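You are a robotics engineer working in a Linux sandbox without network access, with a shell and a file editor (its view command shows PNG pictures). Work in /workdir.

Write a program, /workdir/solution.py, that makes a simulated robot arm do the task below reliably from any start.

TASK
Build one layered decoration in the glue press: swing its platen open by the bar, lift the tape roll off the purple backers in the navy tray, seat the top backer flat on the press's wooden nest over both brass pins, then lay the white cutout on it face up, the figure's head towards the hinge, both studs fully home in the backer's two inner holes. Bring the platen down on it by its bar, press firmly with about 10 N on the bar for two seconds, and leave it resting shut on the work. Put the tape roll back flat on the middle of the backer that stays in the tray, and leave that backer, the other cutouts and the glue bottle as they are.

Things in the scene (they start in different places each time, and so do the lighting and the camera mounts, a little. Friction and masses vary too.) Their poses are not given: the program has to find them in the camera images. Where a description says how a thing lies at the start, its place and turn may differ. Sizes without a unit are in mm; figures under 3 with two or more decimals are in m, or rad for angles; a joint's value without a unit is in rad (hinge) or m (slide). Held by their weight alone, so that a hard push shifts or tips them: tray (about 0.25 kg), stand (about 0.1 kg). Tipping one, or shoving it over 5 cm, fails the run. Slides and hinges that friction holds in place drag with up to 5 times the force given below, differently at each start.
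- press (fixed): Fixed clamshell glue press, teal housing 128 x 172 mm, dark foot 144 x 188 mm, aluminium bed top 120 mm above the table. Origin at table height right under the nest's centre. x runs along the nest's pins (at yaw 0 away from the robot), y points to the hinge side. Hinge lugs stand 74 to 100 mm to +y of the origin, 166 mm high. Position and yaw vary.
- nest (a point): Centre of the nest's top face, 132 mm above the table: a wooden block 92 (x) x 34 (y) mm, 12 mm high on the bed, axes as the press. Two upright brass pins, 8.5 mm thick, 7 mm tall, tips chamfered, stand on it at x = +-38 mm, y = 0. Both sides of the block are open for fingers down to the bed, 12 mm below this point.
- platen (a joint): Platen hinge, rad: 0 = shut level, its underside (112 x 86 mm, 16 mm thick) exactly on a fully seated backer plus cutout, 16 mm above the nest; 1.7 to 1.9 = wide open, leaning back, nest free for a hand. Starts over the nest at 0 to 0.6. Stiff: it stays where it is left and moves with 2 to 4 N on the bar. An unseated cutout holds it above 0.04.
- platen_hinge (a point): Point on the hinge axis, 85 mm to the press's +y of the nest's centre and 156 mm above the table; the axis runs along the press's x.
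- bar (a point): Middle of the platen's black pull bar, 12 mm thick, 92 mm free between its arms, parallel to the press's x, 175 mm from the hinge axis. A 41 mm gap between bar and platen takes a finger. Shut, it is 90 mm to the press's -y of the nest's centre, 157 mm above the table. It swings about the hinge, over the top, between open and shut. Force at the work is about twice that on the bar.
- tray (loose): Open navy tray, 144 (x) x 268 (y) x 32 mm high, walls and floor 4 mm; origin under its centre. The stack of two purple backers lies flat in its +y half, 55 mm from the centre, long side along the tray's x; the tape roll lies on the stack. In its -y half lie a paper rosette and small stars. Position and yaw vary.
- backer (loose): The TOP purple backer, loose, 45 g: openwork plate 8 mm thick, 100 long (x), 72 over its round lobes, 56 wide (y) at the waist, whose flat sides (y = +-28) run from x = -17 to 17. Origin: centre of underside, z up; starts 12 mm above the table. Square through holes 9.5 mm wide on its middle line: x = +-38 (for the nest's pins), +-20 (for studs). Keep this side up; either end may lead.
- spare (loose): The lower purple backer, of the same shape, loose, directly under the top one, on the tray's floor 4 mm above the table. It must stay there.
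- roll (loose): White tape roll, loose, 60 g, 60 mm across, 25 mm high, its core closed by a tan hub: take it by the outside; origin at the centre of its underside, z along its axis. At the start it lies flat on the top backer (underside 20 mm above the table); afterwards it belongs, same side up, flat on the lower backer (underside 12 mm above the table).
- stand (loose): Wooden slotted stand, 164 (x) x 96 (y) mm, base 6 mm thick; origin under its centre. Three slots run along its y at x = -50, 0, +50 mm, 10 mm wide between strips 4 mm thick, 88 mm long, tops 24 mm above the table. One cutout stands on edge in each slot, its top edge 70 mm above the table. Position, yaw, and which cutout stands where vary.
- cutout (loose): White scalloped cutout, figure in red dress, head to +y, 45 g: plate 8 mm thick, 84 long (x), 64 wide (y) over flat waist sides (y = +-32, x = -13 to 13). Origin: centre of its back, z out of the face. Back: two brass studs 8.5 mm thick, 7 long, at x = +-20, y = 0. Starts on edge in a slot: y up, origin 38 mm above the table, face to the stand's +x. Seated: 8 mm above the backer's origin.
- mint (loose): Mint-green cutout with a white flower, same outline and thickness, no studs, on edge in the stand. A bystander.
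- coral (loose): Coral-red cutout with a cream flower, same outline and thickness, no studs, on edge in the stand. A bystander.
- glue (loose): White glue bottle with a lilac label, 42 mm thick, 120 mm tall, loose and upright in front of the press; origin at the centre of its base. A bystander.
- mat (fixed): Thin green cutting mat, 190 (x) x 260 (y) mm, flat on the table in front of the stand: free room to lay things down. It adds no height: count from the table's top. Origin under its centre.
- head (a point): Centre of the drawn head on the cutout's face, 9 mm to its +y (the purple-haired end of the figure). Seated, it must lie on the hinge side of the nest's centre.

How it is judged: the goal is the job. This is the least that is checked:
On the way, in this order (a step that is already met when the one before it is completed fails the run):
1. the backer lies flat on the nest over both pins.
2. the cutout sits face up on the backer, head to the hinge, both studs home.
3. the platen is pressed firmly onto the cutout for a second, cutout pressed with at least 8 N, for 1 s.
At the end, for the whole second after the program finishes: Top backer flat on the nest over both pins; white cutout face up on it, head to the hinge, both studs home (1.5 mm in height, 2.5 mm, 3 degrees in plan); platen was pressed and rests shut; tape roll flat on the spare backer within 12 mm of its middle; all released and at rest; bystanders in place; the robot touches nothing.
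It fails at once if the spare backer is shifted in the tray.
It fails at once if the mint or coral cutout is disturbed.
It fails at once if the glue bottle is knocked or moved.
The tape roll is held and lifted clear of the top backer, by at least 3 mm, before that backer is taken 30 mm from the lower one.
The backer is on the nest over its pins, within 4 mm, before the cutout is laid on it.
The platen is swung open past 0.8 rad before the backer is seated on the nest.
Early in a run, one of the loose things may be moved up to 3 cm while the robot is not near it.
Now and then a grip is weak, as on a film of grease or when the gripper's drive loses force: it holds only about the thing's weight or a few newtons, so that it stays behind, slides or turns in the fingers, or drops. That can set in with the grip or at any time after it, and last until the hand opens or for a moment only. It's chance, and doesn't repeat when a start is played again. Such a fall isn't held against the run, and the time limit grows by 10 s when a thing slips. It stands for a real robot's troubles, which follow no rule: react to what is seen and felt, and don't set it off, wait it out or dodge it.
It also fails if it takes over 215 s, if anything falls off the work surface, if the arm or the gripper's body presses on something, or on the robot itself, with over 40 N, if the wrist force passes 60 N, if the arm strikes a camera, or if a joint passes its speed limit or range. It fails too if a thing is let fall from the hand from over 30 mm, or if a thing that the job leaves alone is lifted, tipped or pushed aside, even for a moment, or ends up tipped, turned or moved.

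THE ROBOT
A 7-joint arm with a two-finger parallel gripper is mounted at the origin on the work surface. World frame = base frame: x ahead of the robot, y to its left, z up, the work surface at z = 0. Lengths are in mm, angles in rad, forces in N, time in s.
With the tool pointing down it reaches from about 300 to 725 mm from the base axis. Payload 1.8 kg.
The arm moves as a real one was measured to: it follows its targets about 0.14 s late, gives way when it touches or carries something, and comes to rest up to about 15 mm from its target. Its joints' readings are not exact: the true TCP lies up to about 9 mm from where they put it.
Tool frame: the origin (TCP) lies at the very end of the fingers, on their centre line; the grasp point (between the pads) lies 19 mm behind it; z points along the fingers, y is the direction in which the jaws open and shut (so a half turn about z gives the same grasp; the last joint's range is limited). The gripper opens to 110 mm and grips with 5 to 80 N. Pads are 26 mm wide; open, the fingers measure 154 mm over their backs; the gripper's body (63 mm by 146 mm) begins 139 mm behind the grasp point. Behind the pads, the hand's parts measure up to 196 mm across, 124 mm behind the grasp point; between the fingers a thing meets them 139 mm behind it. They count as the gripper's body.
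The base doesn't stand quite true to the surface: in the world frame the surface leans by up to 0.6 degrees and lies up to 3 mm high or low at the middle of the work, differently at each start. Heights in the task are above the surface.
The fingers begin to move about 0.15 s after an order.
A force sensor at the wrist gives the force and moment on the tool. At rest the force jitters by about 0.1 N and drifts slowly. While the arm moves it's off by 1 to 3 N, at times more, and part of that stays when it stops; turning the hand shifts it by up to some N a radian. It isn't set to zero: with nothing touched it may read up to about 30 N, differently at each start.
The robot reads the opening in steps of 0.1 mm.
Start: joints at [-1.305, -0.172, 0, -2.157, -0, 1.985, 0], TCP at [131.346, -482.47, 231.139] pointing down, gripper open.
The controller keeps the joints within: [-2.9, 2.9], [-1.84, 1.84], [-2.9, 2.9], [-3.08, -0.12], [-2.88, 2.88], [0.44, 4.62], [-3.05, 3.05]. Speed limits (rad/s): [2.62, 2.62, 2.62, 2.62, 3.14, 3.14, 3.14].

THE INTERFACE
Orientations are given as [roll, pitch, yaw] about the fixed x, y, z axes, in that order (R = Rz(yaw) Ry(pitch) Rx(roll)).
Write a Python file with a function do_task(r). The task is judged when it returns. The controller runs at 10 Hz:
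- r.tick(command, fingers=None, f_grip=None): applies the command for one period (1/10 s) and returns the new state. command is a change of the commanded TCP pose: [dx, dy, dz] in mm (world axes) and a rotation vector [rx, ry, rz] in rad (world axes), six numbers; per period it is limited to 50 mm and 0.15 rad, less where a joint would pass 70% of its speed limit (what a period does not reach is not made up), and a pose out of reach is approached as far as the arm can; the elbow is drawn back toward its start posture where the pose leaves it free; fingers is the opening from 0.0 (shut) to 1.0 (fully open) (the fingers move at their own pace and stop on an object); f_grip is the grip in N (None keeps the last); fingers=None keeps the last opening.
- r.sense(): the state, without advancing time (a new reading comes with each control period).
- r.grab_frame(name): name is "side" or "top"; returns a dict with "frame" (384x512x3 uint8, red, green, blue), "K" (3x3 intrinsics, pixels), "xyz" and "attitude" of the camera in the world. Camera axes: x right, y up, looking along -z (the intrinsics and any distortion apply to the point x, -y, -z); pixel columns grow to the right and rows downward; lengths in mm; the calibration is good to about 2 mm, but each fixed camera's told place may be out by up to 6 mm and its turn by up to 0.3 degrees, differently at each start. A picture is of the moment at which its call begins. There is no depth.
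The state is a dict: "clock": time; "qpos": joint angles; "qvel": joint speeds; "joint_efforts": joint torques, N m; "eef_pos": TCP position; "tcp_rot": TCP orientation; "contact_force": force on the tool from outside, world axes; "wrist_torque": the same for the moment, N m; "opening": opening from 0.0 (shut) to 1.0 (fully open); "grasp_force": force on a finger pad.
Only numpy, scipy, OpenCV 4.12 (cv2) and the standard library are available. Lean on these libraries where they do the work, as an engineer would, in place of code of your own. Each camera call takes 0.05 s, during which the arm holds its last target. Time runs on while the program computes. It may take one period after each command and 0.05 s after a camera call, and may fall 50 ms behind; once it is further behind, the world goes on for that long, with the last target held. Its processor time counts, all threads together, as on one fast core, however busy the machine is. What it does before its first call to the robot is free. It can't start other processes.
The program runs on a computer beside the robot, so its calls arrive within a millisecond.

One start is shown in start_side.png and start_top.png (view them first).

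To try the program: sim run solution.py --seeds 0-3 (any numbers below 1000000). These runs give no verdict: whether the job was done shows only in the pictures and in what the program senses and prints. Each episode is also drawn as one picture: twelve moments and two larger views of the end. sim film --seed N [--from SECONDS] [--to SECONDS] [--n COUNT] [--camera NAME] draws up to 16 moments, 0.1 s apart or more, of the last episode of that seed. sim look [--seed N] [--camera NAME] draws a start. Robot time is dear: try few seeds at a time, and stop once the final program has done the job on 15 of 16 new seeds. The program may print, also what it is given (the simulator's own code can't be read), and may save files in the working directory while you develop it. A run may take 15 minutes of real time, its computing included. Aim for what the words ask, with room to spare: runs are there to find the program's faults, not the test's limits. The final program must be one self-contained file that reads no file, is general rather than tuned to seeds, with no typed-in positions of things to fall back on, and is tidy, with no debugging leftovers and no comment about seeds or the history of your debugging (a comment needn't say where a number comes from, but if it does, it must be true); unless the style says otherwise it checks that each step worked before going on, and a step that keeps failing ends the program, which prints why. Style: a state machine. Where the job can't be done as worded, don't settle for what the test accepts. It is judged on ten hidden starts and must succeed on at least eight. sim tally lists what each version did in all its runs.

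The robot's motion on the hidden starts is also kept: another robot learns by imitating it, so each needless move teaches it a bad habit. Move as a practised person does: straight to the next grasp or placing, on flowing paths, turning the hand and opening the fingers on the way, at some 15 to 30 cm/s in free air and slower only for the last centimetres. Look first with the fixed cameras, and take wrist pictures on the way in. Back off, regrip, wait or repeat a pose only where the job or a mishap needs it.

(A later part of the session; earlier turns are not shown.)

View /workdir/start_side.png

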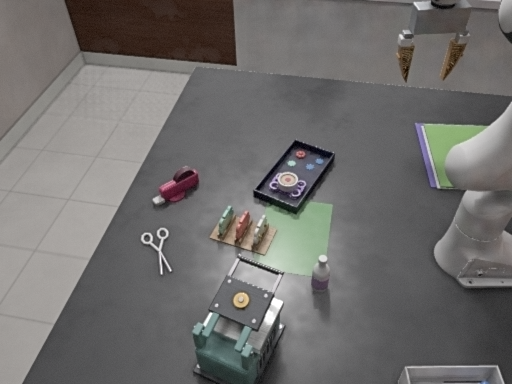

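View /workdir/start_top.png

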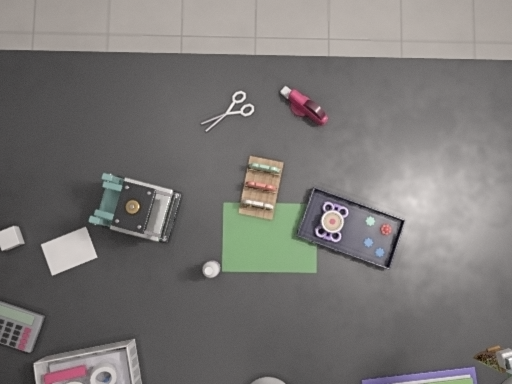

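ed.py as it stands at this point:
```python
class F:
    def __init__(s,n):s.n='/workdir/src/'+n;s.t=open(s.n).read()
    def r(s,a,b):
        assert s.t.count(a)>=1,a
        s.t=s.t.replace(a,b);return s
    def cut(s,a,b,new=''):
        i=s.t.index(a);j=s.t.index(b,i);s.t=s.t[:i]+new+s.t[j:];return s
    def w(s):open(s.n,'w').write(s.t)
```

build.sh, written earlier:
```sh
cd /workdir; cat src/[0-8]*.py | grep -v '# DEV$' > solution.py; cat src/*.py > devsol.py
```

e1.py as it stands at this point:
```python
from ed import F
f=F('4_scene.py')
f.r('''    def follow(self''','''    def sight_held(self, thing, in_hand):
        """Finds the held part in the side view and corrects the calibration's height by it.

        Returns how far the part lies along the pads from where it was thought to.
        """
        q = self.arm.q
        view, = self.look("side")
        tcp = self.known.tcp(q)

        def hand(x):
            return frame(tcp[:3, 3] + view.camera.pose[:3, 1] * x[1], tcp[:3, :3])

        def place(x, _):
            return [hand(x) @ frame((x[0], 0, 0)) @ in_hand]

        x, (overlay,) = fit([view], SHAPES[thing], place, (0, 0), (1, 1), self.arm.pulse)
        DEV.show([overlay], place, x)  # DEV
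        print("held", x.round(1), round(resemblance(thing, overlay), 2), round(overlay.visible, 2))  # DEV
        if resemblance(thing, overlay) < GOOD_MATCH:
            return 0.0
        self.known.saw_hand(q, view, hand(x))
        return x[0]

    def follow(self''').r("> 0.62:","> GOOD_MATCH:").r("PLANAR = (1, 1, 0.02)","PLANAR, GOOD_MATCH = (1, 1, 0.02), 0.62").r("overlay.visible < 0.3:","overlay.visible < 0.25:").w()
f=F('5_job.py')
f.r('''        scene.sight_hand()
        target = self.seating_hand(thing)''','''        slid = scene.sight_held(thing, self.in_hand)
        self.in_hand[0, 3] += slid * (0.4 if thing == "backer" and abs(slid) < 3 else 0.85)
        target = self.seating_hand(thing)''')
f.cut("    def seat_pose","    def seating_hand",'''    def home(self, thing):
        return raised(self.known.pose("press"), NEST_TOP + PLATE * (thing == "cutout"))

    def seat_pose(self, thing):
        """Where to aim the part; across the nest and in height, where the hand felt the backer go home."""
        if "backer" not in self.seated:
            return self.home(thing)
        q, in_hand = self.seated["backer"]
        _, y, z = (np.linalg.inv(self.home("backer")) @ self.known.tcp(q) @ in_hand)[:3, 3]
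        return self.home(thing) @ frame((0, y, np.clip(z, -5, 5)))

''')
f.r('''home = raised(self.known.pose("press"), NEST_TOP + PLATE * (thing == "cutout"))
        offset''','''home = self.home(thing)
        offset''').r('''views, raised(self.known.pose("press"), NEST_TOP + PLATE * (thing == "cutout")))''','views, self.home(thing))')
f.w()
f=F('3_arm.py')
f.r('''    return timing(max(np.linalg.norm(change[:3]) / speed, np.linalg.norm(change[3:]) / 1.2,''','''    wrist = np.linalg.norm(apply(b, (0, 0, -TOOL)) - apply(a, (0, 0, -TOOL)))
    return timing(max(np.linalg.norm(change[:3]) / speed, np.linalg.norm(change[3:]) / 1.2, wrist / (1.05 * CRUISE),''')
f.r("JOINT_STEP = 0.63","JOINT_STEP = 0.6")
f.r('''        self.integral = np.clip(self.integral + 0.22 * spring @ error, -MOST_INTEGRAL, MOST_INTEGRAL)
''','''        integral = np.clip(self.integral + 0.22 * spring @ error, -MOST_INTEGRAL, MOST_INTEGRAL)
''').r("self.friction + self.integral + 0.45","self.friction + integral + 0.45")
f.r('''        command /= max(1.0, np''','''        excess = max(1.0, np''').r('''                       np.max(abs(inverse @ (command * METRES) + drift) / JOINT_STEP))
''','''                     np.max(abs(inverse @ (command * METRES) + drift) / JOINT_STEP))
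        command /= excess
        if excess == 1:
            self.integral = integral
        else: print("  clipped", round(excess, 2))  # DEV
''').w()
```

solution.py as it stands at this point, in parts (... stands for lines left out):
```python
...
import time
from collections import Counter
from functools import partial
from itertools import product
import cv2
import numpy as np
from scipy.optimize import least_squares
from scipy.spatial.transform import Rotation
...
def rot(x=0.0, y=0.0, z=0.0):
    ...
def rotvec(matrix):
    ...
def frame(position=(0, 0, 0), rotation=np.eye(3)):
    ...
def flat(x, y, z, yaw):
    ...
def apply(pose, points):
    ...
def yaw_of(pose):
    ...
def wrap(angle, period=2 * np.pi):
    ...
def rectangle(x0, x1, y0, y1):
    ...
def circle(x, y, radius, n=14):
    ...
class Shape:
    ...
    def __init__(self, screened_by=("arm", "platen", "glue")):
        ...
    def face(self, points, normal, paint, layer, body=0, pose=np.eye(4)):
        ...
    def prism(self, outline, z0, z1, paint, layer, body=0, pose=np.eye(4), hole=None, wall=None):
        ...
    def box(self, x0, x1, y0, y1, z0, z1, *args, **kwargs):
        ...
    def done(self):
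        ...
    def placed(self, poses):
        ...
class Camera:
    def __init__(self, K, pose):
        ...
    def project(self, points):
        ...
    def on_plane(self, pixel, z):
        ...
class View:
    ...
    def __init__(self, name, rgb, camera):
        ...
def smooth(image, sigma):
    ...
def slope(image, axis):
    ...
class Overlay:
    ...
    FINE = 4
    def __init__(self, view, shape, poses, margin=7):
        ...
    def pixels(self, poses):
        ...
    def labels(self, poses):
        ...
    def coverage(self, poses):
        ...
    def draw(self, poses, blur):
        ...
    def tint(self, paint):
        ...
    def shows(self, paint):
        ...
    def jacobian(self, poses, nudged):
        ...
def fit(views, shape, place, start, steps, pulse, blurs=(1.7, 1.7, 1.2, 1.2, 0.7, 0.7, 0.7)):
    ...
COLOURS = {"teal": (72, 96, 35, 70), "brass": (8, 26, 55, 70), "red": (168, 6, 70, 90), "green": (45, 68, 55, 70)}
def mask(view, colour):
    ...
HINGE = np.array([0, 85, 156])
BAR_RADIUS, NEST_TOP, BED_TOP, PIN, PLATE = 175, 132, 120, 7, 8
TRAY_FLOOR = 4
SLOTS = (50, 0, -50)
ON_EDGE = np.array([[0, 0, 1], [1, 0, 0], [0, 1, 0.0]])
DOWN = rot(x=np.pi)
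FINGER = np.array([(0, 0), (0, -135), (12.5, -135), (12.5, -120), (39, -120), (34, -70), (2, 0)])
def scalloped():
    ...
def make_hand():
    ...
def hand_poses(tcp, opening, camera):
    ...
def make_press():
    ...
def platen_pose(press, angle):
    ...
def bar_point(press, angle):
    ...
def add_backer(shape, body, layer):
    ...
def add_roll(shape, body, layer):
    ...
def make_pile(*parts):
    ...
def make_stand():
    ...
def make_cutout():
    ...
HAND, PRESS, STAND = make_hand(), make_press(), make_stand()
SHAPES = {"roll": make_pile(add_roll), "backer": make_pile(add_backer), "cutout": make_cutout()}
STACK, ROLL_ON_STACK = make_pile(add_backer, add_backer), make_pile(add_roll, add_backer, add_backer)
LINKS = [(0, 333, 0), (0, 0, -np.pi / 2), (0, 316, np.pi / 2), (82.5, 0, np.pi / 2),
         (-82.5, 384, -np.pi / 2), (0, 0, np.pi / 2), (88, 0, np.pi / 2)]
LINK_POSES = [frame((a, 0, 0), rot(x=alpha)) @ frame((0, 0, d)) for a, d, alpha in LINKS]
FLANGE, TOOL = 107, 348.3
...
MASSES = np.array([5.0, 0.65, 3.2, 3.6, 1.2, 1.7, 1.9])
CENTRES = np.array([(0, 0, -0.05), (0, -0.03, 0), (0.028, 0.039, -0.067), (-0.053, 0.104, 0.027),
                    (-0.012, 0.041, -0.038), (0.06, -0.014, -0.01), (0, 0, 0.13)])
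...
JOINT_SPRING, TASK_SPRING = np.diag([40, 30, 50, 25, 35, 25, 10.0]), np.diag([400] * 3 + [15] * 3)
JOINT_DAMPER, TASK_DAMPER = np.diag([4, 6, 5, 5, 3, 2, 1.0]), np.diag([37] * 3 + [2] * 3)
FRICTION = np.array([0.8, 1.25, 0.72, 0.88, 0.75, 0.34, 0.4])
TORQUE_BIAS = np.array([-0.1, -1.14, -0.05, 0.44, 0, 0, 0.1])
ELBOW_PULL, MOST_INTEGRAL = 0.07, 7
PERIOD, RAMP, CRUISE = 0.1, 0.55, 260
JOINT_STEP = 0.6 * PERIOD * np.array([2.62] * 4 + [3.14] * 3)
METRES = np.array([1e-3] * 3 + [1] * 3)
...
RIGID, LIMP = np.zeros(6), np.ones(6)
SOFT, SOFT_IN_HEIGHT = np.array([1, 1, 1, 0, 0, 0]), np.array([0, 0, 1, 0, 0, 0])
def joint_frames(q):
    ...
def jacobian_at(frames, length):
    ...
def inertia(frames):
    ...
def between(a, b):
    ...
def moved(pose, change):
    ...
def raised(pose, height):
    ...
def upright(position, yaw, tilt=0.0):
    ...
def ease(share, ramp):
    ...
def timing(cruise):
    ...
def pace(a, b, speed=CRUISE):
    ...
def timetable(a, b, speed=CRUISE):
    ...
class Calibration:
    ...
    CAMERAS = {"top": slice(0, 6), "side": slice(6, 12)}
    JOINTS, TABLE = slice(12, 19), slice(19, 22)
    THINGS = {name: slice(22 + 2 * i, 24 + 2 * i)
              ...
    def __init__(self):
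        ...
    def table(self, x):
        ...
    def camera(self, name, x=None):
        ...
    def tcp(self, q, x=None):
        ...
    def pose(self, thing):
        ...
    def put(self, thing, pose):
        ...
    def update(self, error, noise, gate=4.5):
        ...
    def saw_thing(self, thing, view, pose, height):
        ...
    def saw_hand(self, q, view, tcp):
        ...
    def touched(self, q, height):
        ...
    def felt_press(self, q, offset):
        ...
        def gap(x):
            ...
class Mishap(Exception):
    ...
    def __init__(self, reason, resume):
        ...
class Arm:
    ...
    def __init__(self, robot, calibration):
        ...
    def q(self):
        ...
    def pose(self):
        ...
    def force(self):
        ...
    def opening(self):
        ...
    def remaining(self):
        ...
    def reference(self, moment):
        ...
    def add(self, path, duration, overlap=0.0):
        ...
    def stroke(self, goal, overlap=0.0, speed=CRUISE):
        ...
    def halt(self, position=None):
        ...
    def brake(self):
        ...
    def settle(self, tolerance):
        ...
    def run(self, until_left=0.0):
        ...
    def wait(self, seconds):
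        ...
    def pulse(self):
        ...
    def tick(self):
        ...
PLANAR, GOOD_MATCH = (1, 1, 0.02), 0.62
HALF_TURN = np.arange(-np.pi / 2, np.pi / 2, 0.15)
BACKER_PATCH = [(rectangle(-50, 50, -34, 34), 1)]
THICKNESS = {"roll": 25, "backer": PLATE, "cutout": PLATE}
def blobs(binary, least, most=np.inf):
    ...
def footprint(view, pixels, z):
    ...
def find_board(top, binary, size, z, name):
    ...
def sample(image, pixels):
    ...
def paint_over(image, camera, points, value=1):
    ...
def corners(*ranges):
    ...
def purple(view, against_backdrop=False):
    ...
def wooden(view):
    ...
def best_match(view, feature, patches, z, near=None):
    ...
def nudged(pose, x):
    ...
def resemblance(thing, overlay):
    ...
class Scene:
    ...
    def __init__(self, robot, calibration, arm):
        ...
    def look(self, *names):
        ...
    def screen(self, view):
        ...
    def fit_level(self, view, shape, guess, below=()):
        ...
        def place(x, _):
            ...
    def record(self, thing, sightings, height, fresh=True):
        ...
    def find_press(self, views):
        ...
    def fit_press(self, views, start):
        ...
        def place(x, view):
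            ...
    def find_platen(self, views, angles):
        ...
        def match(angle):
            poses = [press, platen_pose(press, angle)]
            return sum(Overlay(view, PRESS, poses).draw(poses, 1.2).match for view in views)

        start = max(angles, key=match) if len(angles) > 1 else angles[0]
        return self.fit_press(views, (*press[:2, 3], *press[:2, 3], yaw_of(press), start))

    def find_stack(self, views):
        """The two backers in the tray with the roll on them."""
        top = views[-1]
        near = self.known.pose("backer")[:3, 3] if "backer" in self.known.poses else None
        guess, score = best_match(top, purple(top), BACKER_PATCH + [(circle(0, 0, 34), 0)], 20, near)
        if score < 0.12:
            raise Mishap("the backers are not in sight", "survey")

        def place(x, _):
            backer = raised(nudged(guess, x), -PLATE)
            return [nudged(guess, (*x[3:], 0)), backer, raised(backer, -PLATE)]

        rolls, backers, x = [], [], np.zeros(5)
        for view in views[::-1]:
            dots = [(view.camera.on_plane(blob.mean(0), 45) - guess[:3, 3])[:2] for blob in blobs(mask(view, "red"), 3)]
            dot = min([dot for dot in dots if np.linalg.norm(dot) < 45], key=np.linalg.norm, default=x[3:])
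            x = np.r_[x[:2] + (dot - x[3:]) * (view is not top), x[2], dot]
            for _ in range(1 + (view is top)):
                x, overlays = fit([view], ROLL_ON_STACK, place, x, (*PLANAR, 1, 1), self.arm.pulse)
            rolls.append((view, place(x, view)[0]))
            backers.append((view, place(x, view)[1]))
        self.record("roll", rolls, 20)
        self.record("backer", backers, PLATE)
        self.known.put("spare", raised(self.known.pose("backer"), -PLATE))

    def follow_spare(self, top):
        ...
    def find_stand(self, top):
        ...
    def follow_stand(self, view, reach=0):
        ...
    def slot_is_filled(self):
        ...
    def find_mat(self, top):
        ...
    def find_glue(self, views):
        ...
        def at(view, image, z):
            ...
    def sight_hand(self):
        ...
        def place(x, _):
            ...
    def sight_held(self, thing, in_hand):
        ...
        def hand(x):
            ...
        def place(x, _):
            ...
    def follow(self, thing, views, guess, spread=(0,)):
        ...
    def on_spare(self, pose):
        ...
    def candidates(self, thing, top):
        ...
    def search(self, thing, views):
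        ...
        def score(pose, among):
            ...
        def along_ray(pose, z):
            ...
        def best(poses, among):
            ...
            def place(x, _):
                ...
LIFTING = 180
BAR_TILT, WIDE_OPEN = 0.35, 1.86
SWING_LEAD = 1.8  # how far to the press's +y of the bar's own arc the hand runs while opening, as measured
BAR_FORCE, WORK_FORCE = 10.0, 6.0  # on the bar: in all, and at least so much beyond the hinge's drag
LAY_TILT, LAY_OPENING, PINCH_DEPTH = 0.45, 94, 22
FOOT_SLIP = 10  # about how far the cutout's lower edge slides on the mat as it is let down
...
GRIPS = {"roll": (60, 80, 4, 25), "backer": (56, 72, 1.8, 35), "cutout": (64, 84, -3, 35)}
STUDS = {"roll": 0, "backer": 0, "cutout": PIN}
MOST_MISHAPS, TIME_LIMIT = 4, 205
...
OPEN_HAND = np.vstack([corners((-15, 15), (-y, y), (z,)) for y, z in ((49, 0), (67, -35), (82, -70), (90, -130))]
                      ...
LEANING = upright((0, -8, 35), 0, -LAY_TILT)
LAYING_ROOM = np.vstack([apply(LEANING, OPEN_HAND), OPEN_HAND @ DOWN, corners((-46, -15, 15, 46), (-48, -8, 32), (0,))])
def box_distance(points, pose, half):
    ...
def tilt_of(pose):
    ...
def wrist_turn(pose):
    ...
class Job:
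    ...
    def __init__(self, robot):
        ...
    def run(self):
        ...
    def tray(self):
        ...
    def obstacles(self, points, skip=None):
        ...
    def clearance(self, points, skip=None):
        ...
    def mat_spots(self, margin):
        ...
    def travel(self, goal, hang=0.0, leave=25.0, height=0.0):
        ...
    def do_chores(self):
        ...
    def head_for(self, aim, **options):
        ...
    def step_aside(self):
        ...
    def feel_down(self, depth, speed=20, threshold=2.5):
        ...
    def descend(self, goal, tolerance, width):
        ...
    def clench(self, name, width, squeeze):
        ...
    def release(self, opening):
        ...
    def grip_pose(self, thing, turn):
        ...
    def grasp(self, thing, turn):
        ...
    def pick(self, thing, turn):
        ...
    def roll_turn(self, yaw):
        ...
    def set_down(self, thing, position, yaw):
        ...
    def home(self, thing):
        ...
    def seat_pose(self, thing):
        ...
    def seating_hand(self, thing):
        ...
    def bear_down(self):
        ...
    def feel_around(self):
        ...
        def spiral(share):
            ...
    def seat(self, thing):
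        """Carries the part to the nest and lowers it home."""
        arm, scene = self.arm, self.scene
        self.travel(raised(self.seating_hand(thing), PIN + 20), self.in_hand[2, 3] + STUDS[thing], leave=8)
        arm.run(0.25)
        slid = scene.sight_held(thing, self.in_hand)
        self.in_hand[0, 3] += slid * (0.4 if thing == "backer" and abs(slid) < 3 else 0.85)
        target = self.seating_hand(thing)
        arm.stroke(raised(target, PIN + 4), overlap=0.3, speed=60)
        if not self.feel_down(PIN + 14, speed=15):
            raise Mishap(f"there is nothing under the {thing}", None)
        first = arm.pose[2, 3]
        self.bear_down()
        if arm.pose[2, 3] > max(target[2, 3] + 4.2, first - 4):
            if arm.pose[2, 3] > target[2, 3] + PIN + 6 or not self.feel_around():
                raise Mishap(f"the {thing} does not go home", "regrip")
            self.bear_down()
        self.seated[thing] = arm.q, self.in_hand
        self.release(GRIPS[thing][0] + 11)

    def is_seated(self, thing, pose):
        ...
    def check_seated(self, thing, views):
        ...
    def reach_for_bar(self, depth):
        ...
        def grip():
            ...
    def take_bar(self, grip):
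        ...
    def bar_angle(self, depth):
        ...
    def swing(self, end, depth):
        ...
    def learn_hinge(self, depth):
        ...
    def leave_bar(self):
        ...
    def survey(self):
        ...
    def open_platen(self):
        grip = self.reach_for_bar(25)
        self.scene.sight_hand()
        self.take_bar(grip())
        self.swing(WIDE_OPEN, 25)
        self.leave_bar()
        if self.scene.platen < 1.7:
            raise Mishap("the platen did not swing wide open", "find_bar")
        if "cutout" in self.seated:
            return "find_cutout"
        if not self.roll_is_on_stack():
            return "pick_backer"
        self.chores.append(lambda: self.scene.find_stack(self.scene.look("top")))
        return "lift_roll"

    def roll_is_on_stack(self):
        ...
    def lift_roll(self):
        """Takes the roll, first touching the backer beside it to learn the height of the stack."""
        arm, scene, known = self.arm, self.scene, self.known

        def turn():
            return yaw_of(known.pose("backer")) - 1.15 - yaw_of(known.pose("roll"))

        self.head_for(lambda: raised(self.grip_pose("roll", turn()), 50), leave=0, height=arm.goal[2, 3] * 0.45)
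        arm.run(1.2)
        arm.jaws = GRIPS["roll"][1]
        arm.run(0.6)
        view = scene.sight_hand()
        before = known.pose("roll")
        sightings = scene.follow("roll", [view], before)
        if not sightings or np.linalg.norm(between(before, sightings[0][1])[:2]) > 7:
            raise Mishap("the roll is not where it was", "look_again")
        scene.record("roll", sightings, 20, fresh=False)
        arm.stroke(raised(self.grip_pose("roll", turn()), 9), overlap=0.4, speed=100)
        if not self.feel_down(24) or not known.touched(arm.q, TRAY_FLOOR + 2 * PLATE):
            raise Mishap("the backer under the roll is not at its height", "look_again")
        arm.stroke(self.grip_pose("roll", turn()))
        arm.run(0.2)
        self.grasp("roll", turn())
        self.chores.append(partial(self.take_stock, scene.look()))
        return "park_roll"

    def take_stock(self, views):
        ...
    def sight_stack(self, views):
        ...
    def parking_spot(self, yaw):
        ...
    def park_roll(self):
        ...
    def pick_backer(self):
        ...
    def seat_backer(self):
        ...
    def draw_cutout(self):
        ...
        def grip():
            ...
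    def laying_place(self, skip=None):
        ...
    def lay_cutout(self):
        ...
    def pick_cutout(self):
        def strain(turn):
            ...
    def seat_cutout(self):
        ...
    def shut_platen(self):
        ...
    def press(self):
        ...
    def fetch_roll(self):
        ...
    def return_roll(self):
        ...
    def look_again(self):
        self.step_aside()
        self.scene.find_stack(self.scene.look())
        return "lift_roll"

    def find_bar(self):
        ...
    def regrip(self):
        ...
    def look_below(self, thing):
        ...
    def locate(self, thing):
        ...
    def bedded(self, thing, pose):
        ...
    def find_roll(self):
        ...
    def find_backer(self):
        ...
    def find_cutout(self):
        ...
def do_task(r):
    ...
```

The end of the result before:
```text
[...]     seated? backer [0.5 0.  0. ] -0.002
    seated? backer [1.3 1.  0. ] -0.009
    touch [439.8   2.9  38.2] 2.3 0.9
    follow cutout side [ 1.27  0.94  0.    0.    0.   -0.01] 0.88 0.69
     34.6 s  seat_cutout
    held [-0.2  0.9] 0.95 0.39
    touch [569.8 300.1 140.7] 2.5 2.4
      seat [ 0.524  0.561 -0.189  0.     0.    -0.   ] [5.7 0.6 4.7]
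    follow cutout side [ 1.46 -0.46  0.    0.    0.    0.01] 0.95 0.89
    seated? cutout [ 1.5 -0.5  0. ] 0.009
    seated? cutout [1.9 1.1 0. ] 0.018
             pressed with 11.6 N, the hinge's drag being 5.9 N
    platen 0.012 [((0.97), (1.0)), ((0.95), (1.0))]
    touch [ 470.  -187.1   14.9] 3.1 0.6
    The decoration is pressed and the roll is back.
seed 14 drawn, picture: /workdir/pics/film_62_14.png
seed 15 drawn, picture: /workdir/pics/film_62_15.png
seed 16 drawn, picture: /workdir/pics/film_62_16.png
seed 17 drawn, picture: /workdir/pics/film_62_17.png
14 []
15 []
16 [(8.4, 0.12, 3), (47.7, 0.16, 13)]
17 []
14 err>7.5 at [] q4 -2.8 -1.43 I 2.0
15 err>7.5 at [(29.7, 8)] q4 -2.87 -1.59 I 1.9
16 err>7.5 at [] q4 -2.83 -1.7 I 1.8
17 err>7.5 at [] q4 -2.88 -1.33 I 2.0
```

```bash
cd /workdir && cat > e1.py <<'E'
from ed import F
f=F('4_scene.py')
f.r('''    def find_stack(self, views):
        """The two backers in the tray with the roll on them."""''','''    def find_stack(self, views, again=False):
        """The two backers in the tray with the roll on them; `again` keeps the search near their last place."""''')
f.r('if "backer" in self.known.poses else None','if again else None').r('"the backers are not in sight", "survey"','"the backers are not in sight", "look_again" if again else "survey"').w()
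f=F('5_job.py')
f.r('find_stack(self.scene.look("top")))','find_stack(self.scene.look("top"), again=True))').r("find_stack(self.scene.look())","find_stack(self.scene.look(), again=True)")
f.r("abs(slid) < 3 else","abs(slid) < 4 else").r("if not self.feel_down(24) or","if not self.feel_down(24, threshold=3.5) or").w()
E
python3 e1.py; sh build.sh; python3 -m pyflakes solution.py 2>&1 | head; awk 'length>120{print FILENAME":"NR": "length}' solution.py; sed -n '/the arm$/,/finding things/p' solution.py | sed -n '1,20p;60,300p'
```

```bash
cd /workdir && sed -n '/finding things/,/--- the job/p' solution.py
```

```bash
cd /workdir && sed -n '/--- the job/,/states: the job/p' solution.py
```

```bash
cd /workdir && sed -n '/states: the job/,$p' solution.py
```

```text
solution.py:224: 121
solution.py:548: 121
solution.py:755: 121
solution.py:1051: 122
solution.py:1348: 123
solution.py:1404: 127
solution.py:1486: 125
solution.py:1721: 130
solution.py:1772: 144
# ---------------------------------------------------------------- the arm

# Modified Denavit-Hartenberg rows (a, d, alpha), and the flange and the TCP along the last axis.
LINKS = [(0, 333, 0), (0, 0, -np.pi / 2), (0, 316, np.pi / 2), (82.5, 0, np.pi / 2),
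         (-82.5, 384, -np.pi / 2), (0, 0, np.pi / 2), (88, 0, np.pi / 2)]
LINK_POSES = [frame((a, 0, 0), rot(x=alpha)) @ frame((0, 0, d)) for a, d, alpha in LINKS]
FLANGE, TOOL = 107, 348.3
# Rough masses (kg) and centres (m) of the links, the last with the hand.
MASSES = np.array([5.0, 0.65, 3.2, 3.6, 1.2, 1.7, 1.9])
CENTRES = np.array([(0, 0, -0.05), (0, -0.03, 0), (0.028, 0.039, -0.067), (-0.053, 0.104, 0.027),
                    (-0.012, 0.041, -0.038), (0.06, -0.014, -0.01), (0, 0, 0.13)])
# The joint controller's springs and dampers and the joints' friction, fitted to logged motion (SI units).
JOINT_SPRING, TASK_SPRING = np.diag([40, 30, 50, 25, 35, 25, 10.0]), np.diag([400] * 3 + [15] * 3)
JOINT_DAMPER, TASK_DAMPER = np.diag([4, 6, 5, 5, 3, 2, 1.0]), np.diag([37] * 3 + [2] * 3)
FRICTION = np.array([0.8, 1.25, 0.72, 0.88, 0.75, 0.34, 0.4])
TORQUE_BIAS = np.array([-0.1, -1.14, -0.05, 0.44, 0, 0, 0.1])
ELBOW_PULL, MOST_INTEGRAL = 0.07, 7
PERIOD, RAMP, CRUISE = 0.1, 0.55, 260
JOINT_STEP = 0.6 * PERIOD * np.array([2.62] * 4 + [3.14] * 3)
METRES = np.array([1e-3] * 3 + [1] * 3)
    """A hand pose pointing down; a positive tilt swings the fingertips towards the yawed +y."""
    return frame(position, rot(z=yaw) @ rot(x=tilt) @ DOWN)


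def ease(share, ramp):
    """Progress along a stroke that speeds up over its first `ramp` share and slows over its last."""
    if share > 0.5:
        return 1 - ease(1 - share, ramp)
    covered = (share - ramp / np.pi * np.sin(np.pi * share / ramp)) / 2 if share < ramp else share - ramp / 2
    return covered / (1 - ramp)


def timing(cruise):
    """Duration and ramp share of a stroke that would take `cruise` seconds at its top speed."""
    if cruise > RAMP:
        return cruise + RAMP, RAMP / (cruise + RAMP)
    return max(2 * np.sqrt(cruise * RAMP), 0.45), 0.5


def pace(a, b, speed=CRUISE):
    """Duration and ramp share of a stroke from pose a to pose b."""
    change = between(a, b)
    wrist = np.linalg.norm(apply(b, (0, 0, -TOOL)) - apply(a, (0, 0, -TOOL)))
    return timing(max(np.linalg.norm(change[:3]) / speed, np.linalg.norm(change[3:]) / 1.2, wrist / (1.05 * CRUISE),
                      np.linalg.norm(b[:3, 2] - a[:3, 2]) / 0.62))


def timetable(a, b, speed=CRUISE):
    """Moments in a stroke from pose a to pose b, and its progress at each."""
    (duration, ramp), shares = pace(a, b, speed), np.linspace(0, 1, 31)
    return duration * shares, np.array([ease(share, ramp) for share in shares])


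class Calibration:
    """Kalman filter over the errors of both cameras, the joints and the table, and the things' places."""
    CAMERAS = {"top": slice(0, 6), "side": slice(6, 12)}
    JOINTS, TABLE = slice(12, 19), slice(19, 22)
    THINGS = {name: slice(22 + 2 * i, 24 + 2 * i)
              for i, name in enumerate(("press", "roll", "backer", "spare", "stand", "cutout"))}

    def __init__(self):
        self.spread = np.r_[([3] * 3 + [0.0025] * 3) * 2, [0.004] * 7, 1.8, 0.005, 0.005, [30] * 12]
        self.x, self.P = np.zeros(len(self.spread)), np.diag(self.spread ** 2)
        self.told, self.poses = {}, {}

    def table(self, x):
        height, roll, pitch = x[self.TABLE]
        return frame((500, 0, height), rot(roll, pitch)) @ frame((-500, 0, 0))

    def camera(self, name, x=None):
        x = self.x if x is None else x
        K, pose = self.told[name]
        return Camera(K, self.table(x) @ moved(pose, x[self.CAMERAS[name]]))

    def tcp(self, q, x=None):
        x = self.x if x is None else x
        return self.table(x) @ joint_frames(q + x[self.JOINTS])[-1] @ frame((0, 0, TOOL))

    def pose(self, thing):
        pose = self.poses[thing].copy()
        pose[:2, 3] = self.x[self.THINGS[thing]]
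        return pose

    def put(self, thing, pose):
        """Takes the thing to be about there, forgetting earlier sightings."""
        part = self.THINGS[thing]
        self.P[part], self.P[:, part] = 0, 0
        self.P[part, part] = np.diag(self.spread[part] ** 2)
        self.x[part], self.poses[thing] = pose[:2, 3], pose

    def update(self, error, noise, gate=4.5):
        """Takes in a measurement that says error(x) = 0, unless it is too unlikely."""
        residual = np.atleast_1d(error(self.x))
        H = np.array([(error(self.x + step) - residual) / step.sum() for step in np.diag(self.spread / 10)]).T
        S = H @ self.P @ H.T + np.diag(np.square(noise))
        if residual @ np.linalg.solve(S, residual) > gate ** 2:
            return False
        gain = self.P @ H.T @ np.linalg.inv(S)
        self.x, self.P = self.x - gain @ residual, self.P - gain @ H @ self.P
        return True

    def saw_thing(self, thing, view, pose, height):
        pixel, part = view.camera.project(pose[:3, 3] + (0, 0, height)), self.THINGS[thing]
        return self.update(lambda x: self.camera(view.name, x).project((*x[part], pose[2, 3] + height)) - pixel,
                           (0.5, 0.5) if view.name == "top" else (0.25, 0.45))

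    def saw_hand(self, q, view, tcp):
        middle = (0, 0, -70)
        pixel = view.camera.project(apply(tcp, middle))
        self.P[self.JOINTS, self.JOINTS] += np.eye(7) * 0.0004 ** 2
        return self.update(lambda x: self.camera("side", x).project(apply(self.tcp(q, x), middle)) - pixel, (0.25, 0.35))

    def touched(self, q, height):
        return self.update(lambda x: self.tcp(q, x)[2, 3:] - height, (0.4,))

    def felt_press(self, q, offset):
        """Takes in that the hand, near joints q, found the press `offset` mm further to its +y than expected."""
        def gap(x):
            return (self.tcp(q, x)[:2, 3] - x[self.THINGS["press"]]) @ self.poses["press"][:2, 1:2]

        expected = gap(self.x) - offset
        return self.update(lambda x: gap(x) - expected, (0.6,), gate=3.5)


class Mishap(Exception):
    """A step went wrong; `resume` names the state to go on from, or is None if there is no remedy."""

    def __init__(self, reason, resume):
        super().__init__(reason)
        self.resume = resume


class Arm:
    """Follows overlapping smooth strokes, making up for the arm's lag, softness and joint friction."""

    def __init__(self, robot, calibration):
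        self.robot, self.calibration = robot, calibration
        self.state = robot.sense()
        self.reading = joint_frames(self.state["qpos"])[-1] @ frame((0, 0, TOOL))
        self.sent = self.base = self.goal = self.reading
        self.strokes, self.time, self.ticked = [], 0.0, time.process_time()
        self.correction = np.zeros(6)
        self.integral, self.friction = TORQUE_BIAS.copy(), np.zeros(7)
        self.push, self.yielding = np.zeros(3), RIGID
        self.jaws, self.squeeze, self.held = 110.0, 30.0, None

    @property
    def q(self):
        return np.array(self.state["qpos"])

    @property
    def pose(self):
        return moved(self.reading, self.correction)

    @property
    def force(self):
        return np.array(self.state["contact_force"])

    @property
    def opening(self):
        return 110 * self.state["opening"]

    @property
    def remaining(self):
        return max([start + duration - self.time for start, duration, _ in self.strokes], default=0.0)

    def reference(self, moment):
        pose = self.base
        for start, duration, path in self.strokes:
            pose = moved(pose, path(min(max((moment - start) / duration, 0.0), 1.0)))
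        return pose

    def add(self, path, duration, overlap=0.0):
        """Queues path(share), a change of pose, to begin `overlap` seconds before the strokes so far end."""
        self.strokes.append((self.time + max(self.remaining - overlap, 0.5 * PERIOD), duration, path))
        self.goal = moved(self.goal, path(1.0))

    def stroke(self, goal, overlap=0.0, speed=CRUISE):
        change = between(self.goal, goal)
        duration, ramp = pace(self.goal, goal, speed)
        self.add(lambda share: change * ease(share, ramp), duration, overlap)

    def halt(self, position=None):
        """Drops the queued strokes and holds the hand's planned attitude at a position, by default the present one."""
        position = self.pose[:3, 3] if position is None else position
        self.base = self.goal = frame(position, self.reference(self.time)[:3, :3])
        self.strokes = []

    def brake(self):
        now = self.reference(self.time)
        coast = between(now, self.reference(self.time + PERIOD)) * 0.3 / PERIOD
        self.halt()
        self.push, self.yielding = np.zeros(3), RIGID
        self.strokes = [(self.time, 0.3, lambda share: coast * (share - share ** 2 / 2))]
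        self.goal = moved(self.goal, coast / 2)

    def settle(self, tolerance):
        self.run()
        for _ in range(5):
            if np.linalg.norm(between(self.pose, self.goal)[:3]) < tolerance:
                break
            self.tick()

    def run(self, until_left=0.0):
        while self.remaining > until_left + 0.03:
            self.tick()

    def wait(self, seconds):
        for _ in range(round(seconds / PERIOD)):
            self.tick()

    def pulse(self):
        """Sends the next command if the computing since the last one has used up most of a period."""
        if self.remaining > 0.03 and time.process_time() - self.ticked > 0.6 * PERIOD:
            self.tick()

    def tick(self):
        q, frames = self.q, joint_frames(self.q)
        tool, flange = jacobian_at(frames, TOOL), jacobian_at(frames, FLANGE)
        spring = JOINT_SPRING + flange.T @ TASK_SPRING @ flange
        damper = JOINT_DAMPER + flange.T @ TASK_DAMPER @ flange
        inverse = np.linalg.pinv(tool)
        before, now, soon, later = (self.reference(self.time + k * PERIOD) for k in (-1, 0, 1, 2))
        drift = -ELBOW_PULL * q[2] * (np.eye(7) - inverse @ tool)[:, 2]
        last, first, second = (inverse @ (between(a, b) * METRES) + drift
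                               for a, b in ((before, now), (now, soon), (soon, later)))
        step = 0.17 * first + 0.83 * second
        error = inverse @ (between(self.pose, now) * METRES * (1 - self.yielding))
        beyond = np.sign(error) * np.maximum(abs(error) - 0.00017, 0) * (0.17, 1, 0.17, 1, 1, 1, 1)
        self.friction = np.clip(self.friction + step / 0.001 + beyond / 0.003, -1, 1)
        integral = np.clip(self.integral + 0.22 * spring @ error, -MOST_INTEGRAL, MOST_INTEGRAL)
        speed_error = (last + first) / (2 * PERIOD) - self.state["qvel"]
        torque = (damper @ (step / PERIOD + 0.2 * speed_error) + inertia(frames) @ (second - first) / PERIOD ** 2
                  + FRICTION * self.friction + integral + 0.45 * spring @ error + tool[:3].T @ self.push)
        lead = tool @ (np.linalg.solve(spring, torque) + 0.33 * second) / METRES
        command = between(self.sent, moved(moved(soon, -self.correction), lead))
        excess = max(1.0, np.linalg.norm(command[:3]) / 49, np.linalg.norm(command[3:]) / 0.148,
                     np.max(abs(inverse @ (command * METRES) + drift) / JOINT_STEP))
        command /= excess
        if excess == 1:
            self.integral = integral
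        self.sent = moved(self.sent, command)
        self.state = self.robot.tick(command, fingers=self.jaws / 110, f_grip=self.squeeze)
        self.time, self.ticked = self.time + PERIOD, time.process_time()
        self.reading = joint_frames(self.q)[-1] @ frame((0, 0, TOOL))
        self.correction += 0.45 * (between(self.reading, self.calibration.tcp(self.q)) - self.correction)
        while self.strokes and sum(self.strokes[0][:2]) < self.time - PERIOD:
            self.base = moved(self.base, self.strokes.pop(0)[2](1.0))
        if np.linalg.norm(between(self.pose, soon)[:3]) > 60:
            raise Mishap("the arm cannot follow its path", None)
        if self.held and self.opening < self.held[1] - 2.5 and self.state["grasp_force"] < 0.5:
            name, self.held = self.held[0], None
            raise Mishap(f"the {name} slipped out of the fingers", f"find_{name}")


# ---------------------------------------------------------------- finding things
```

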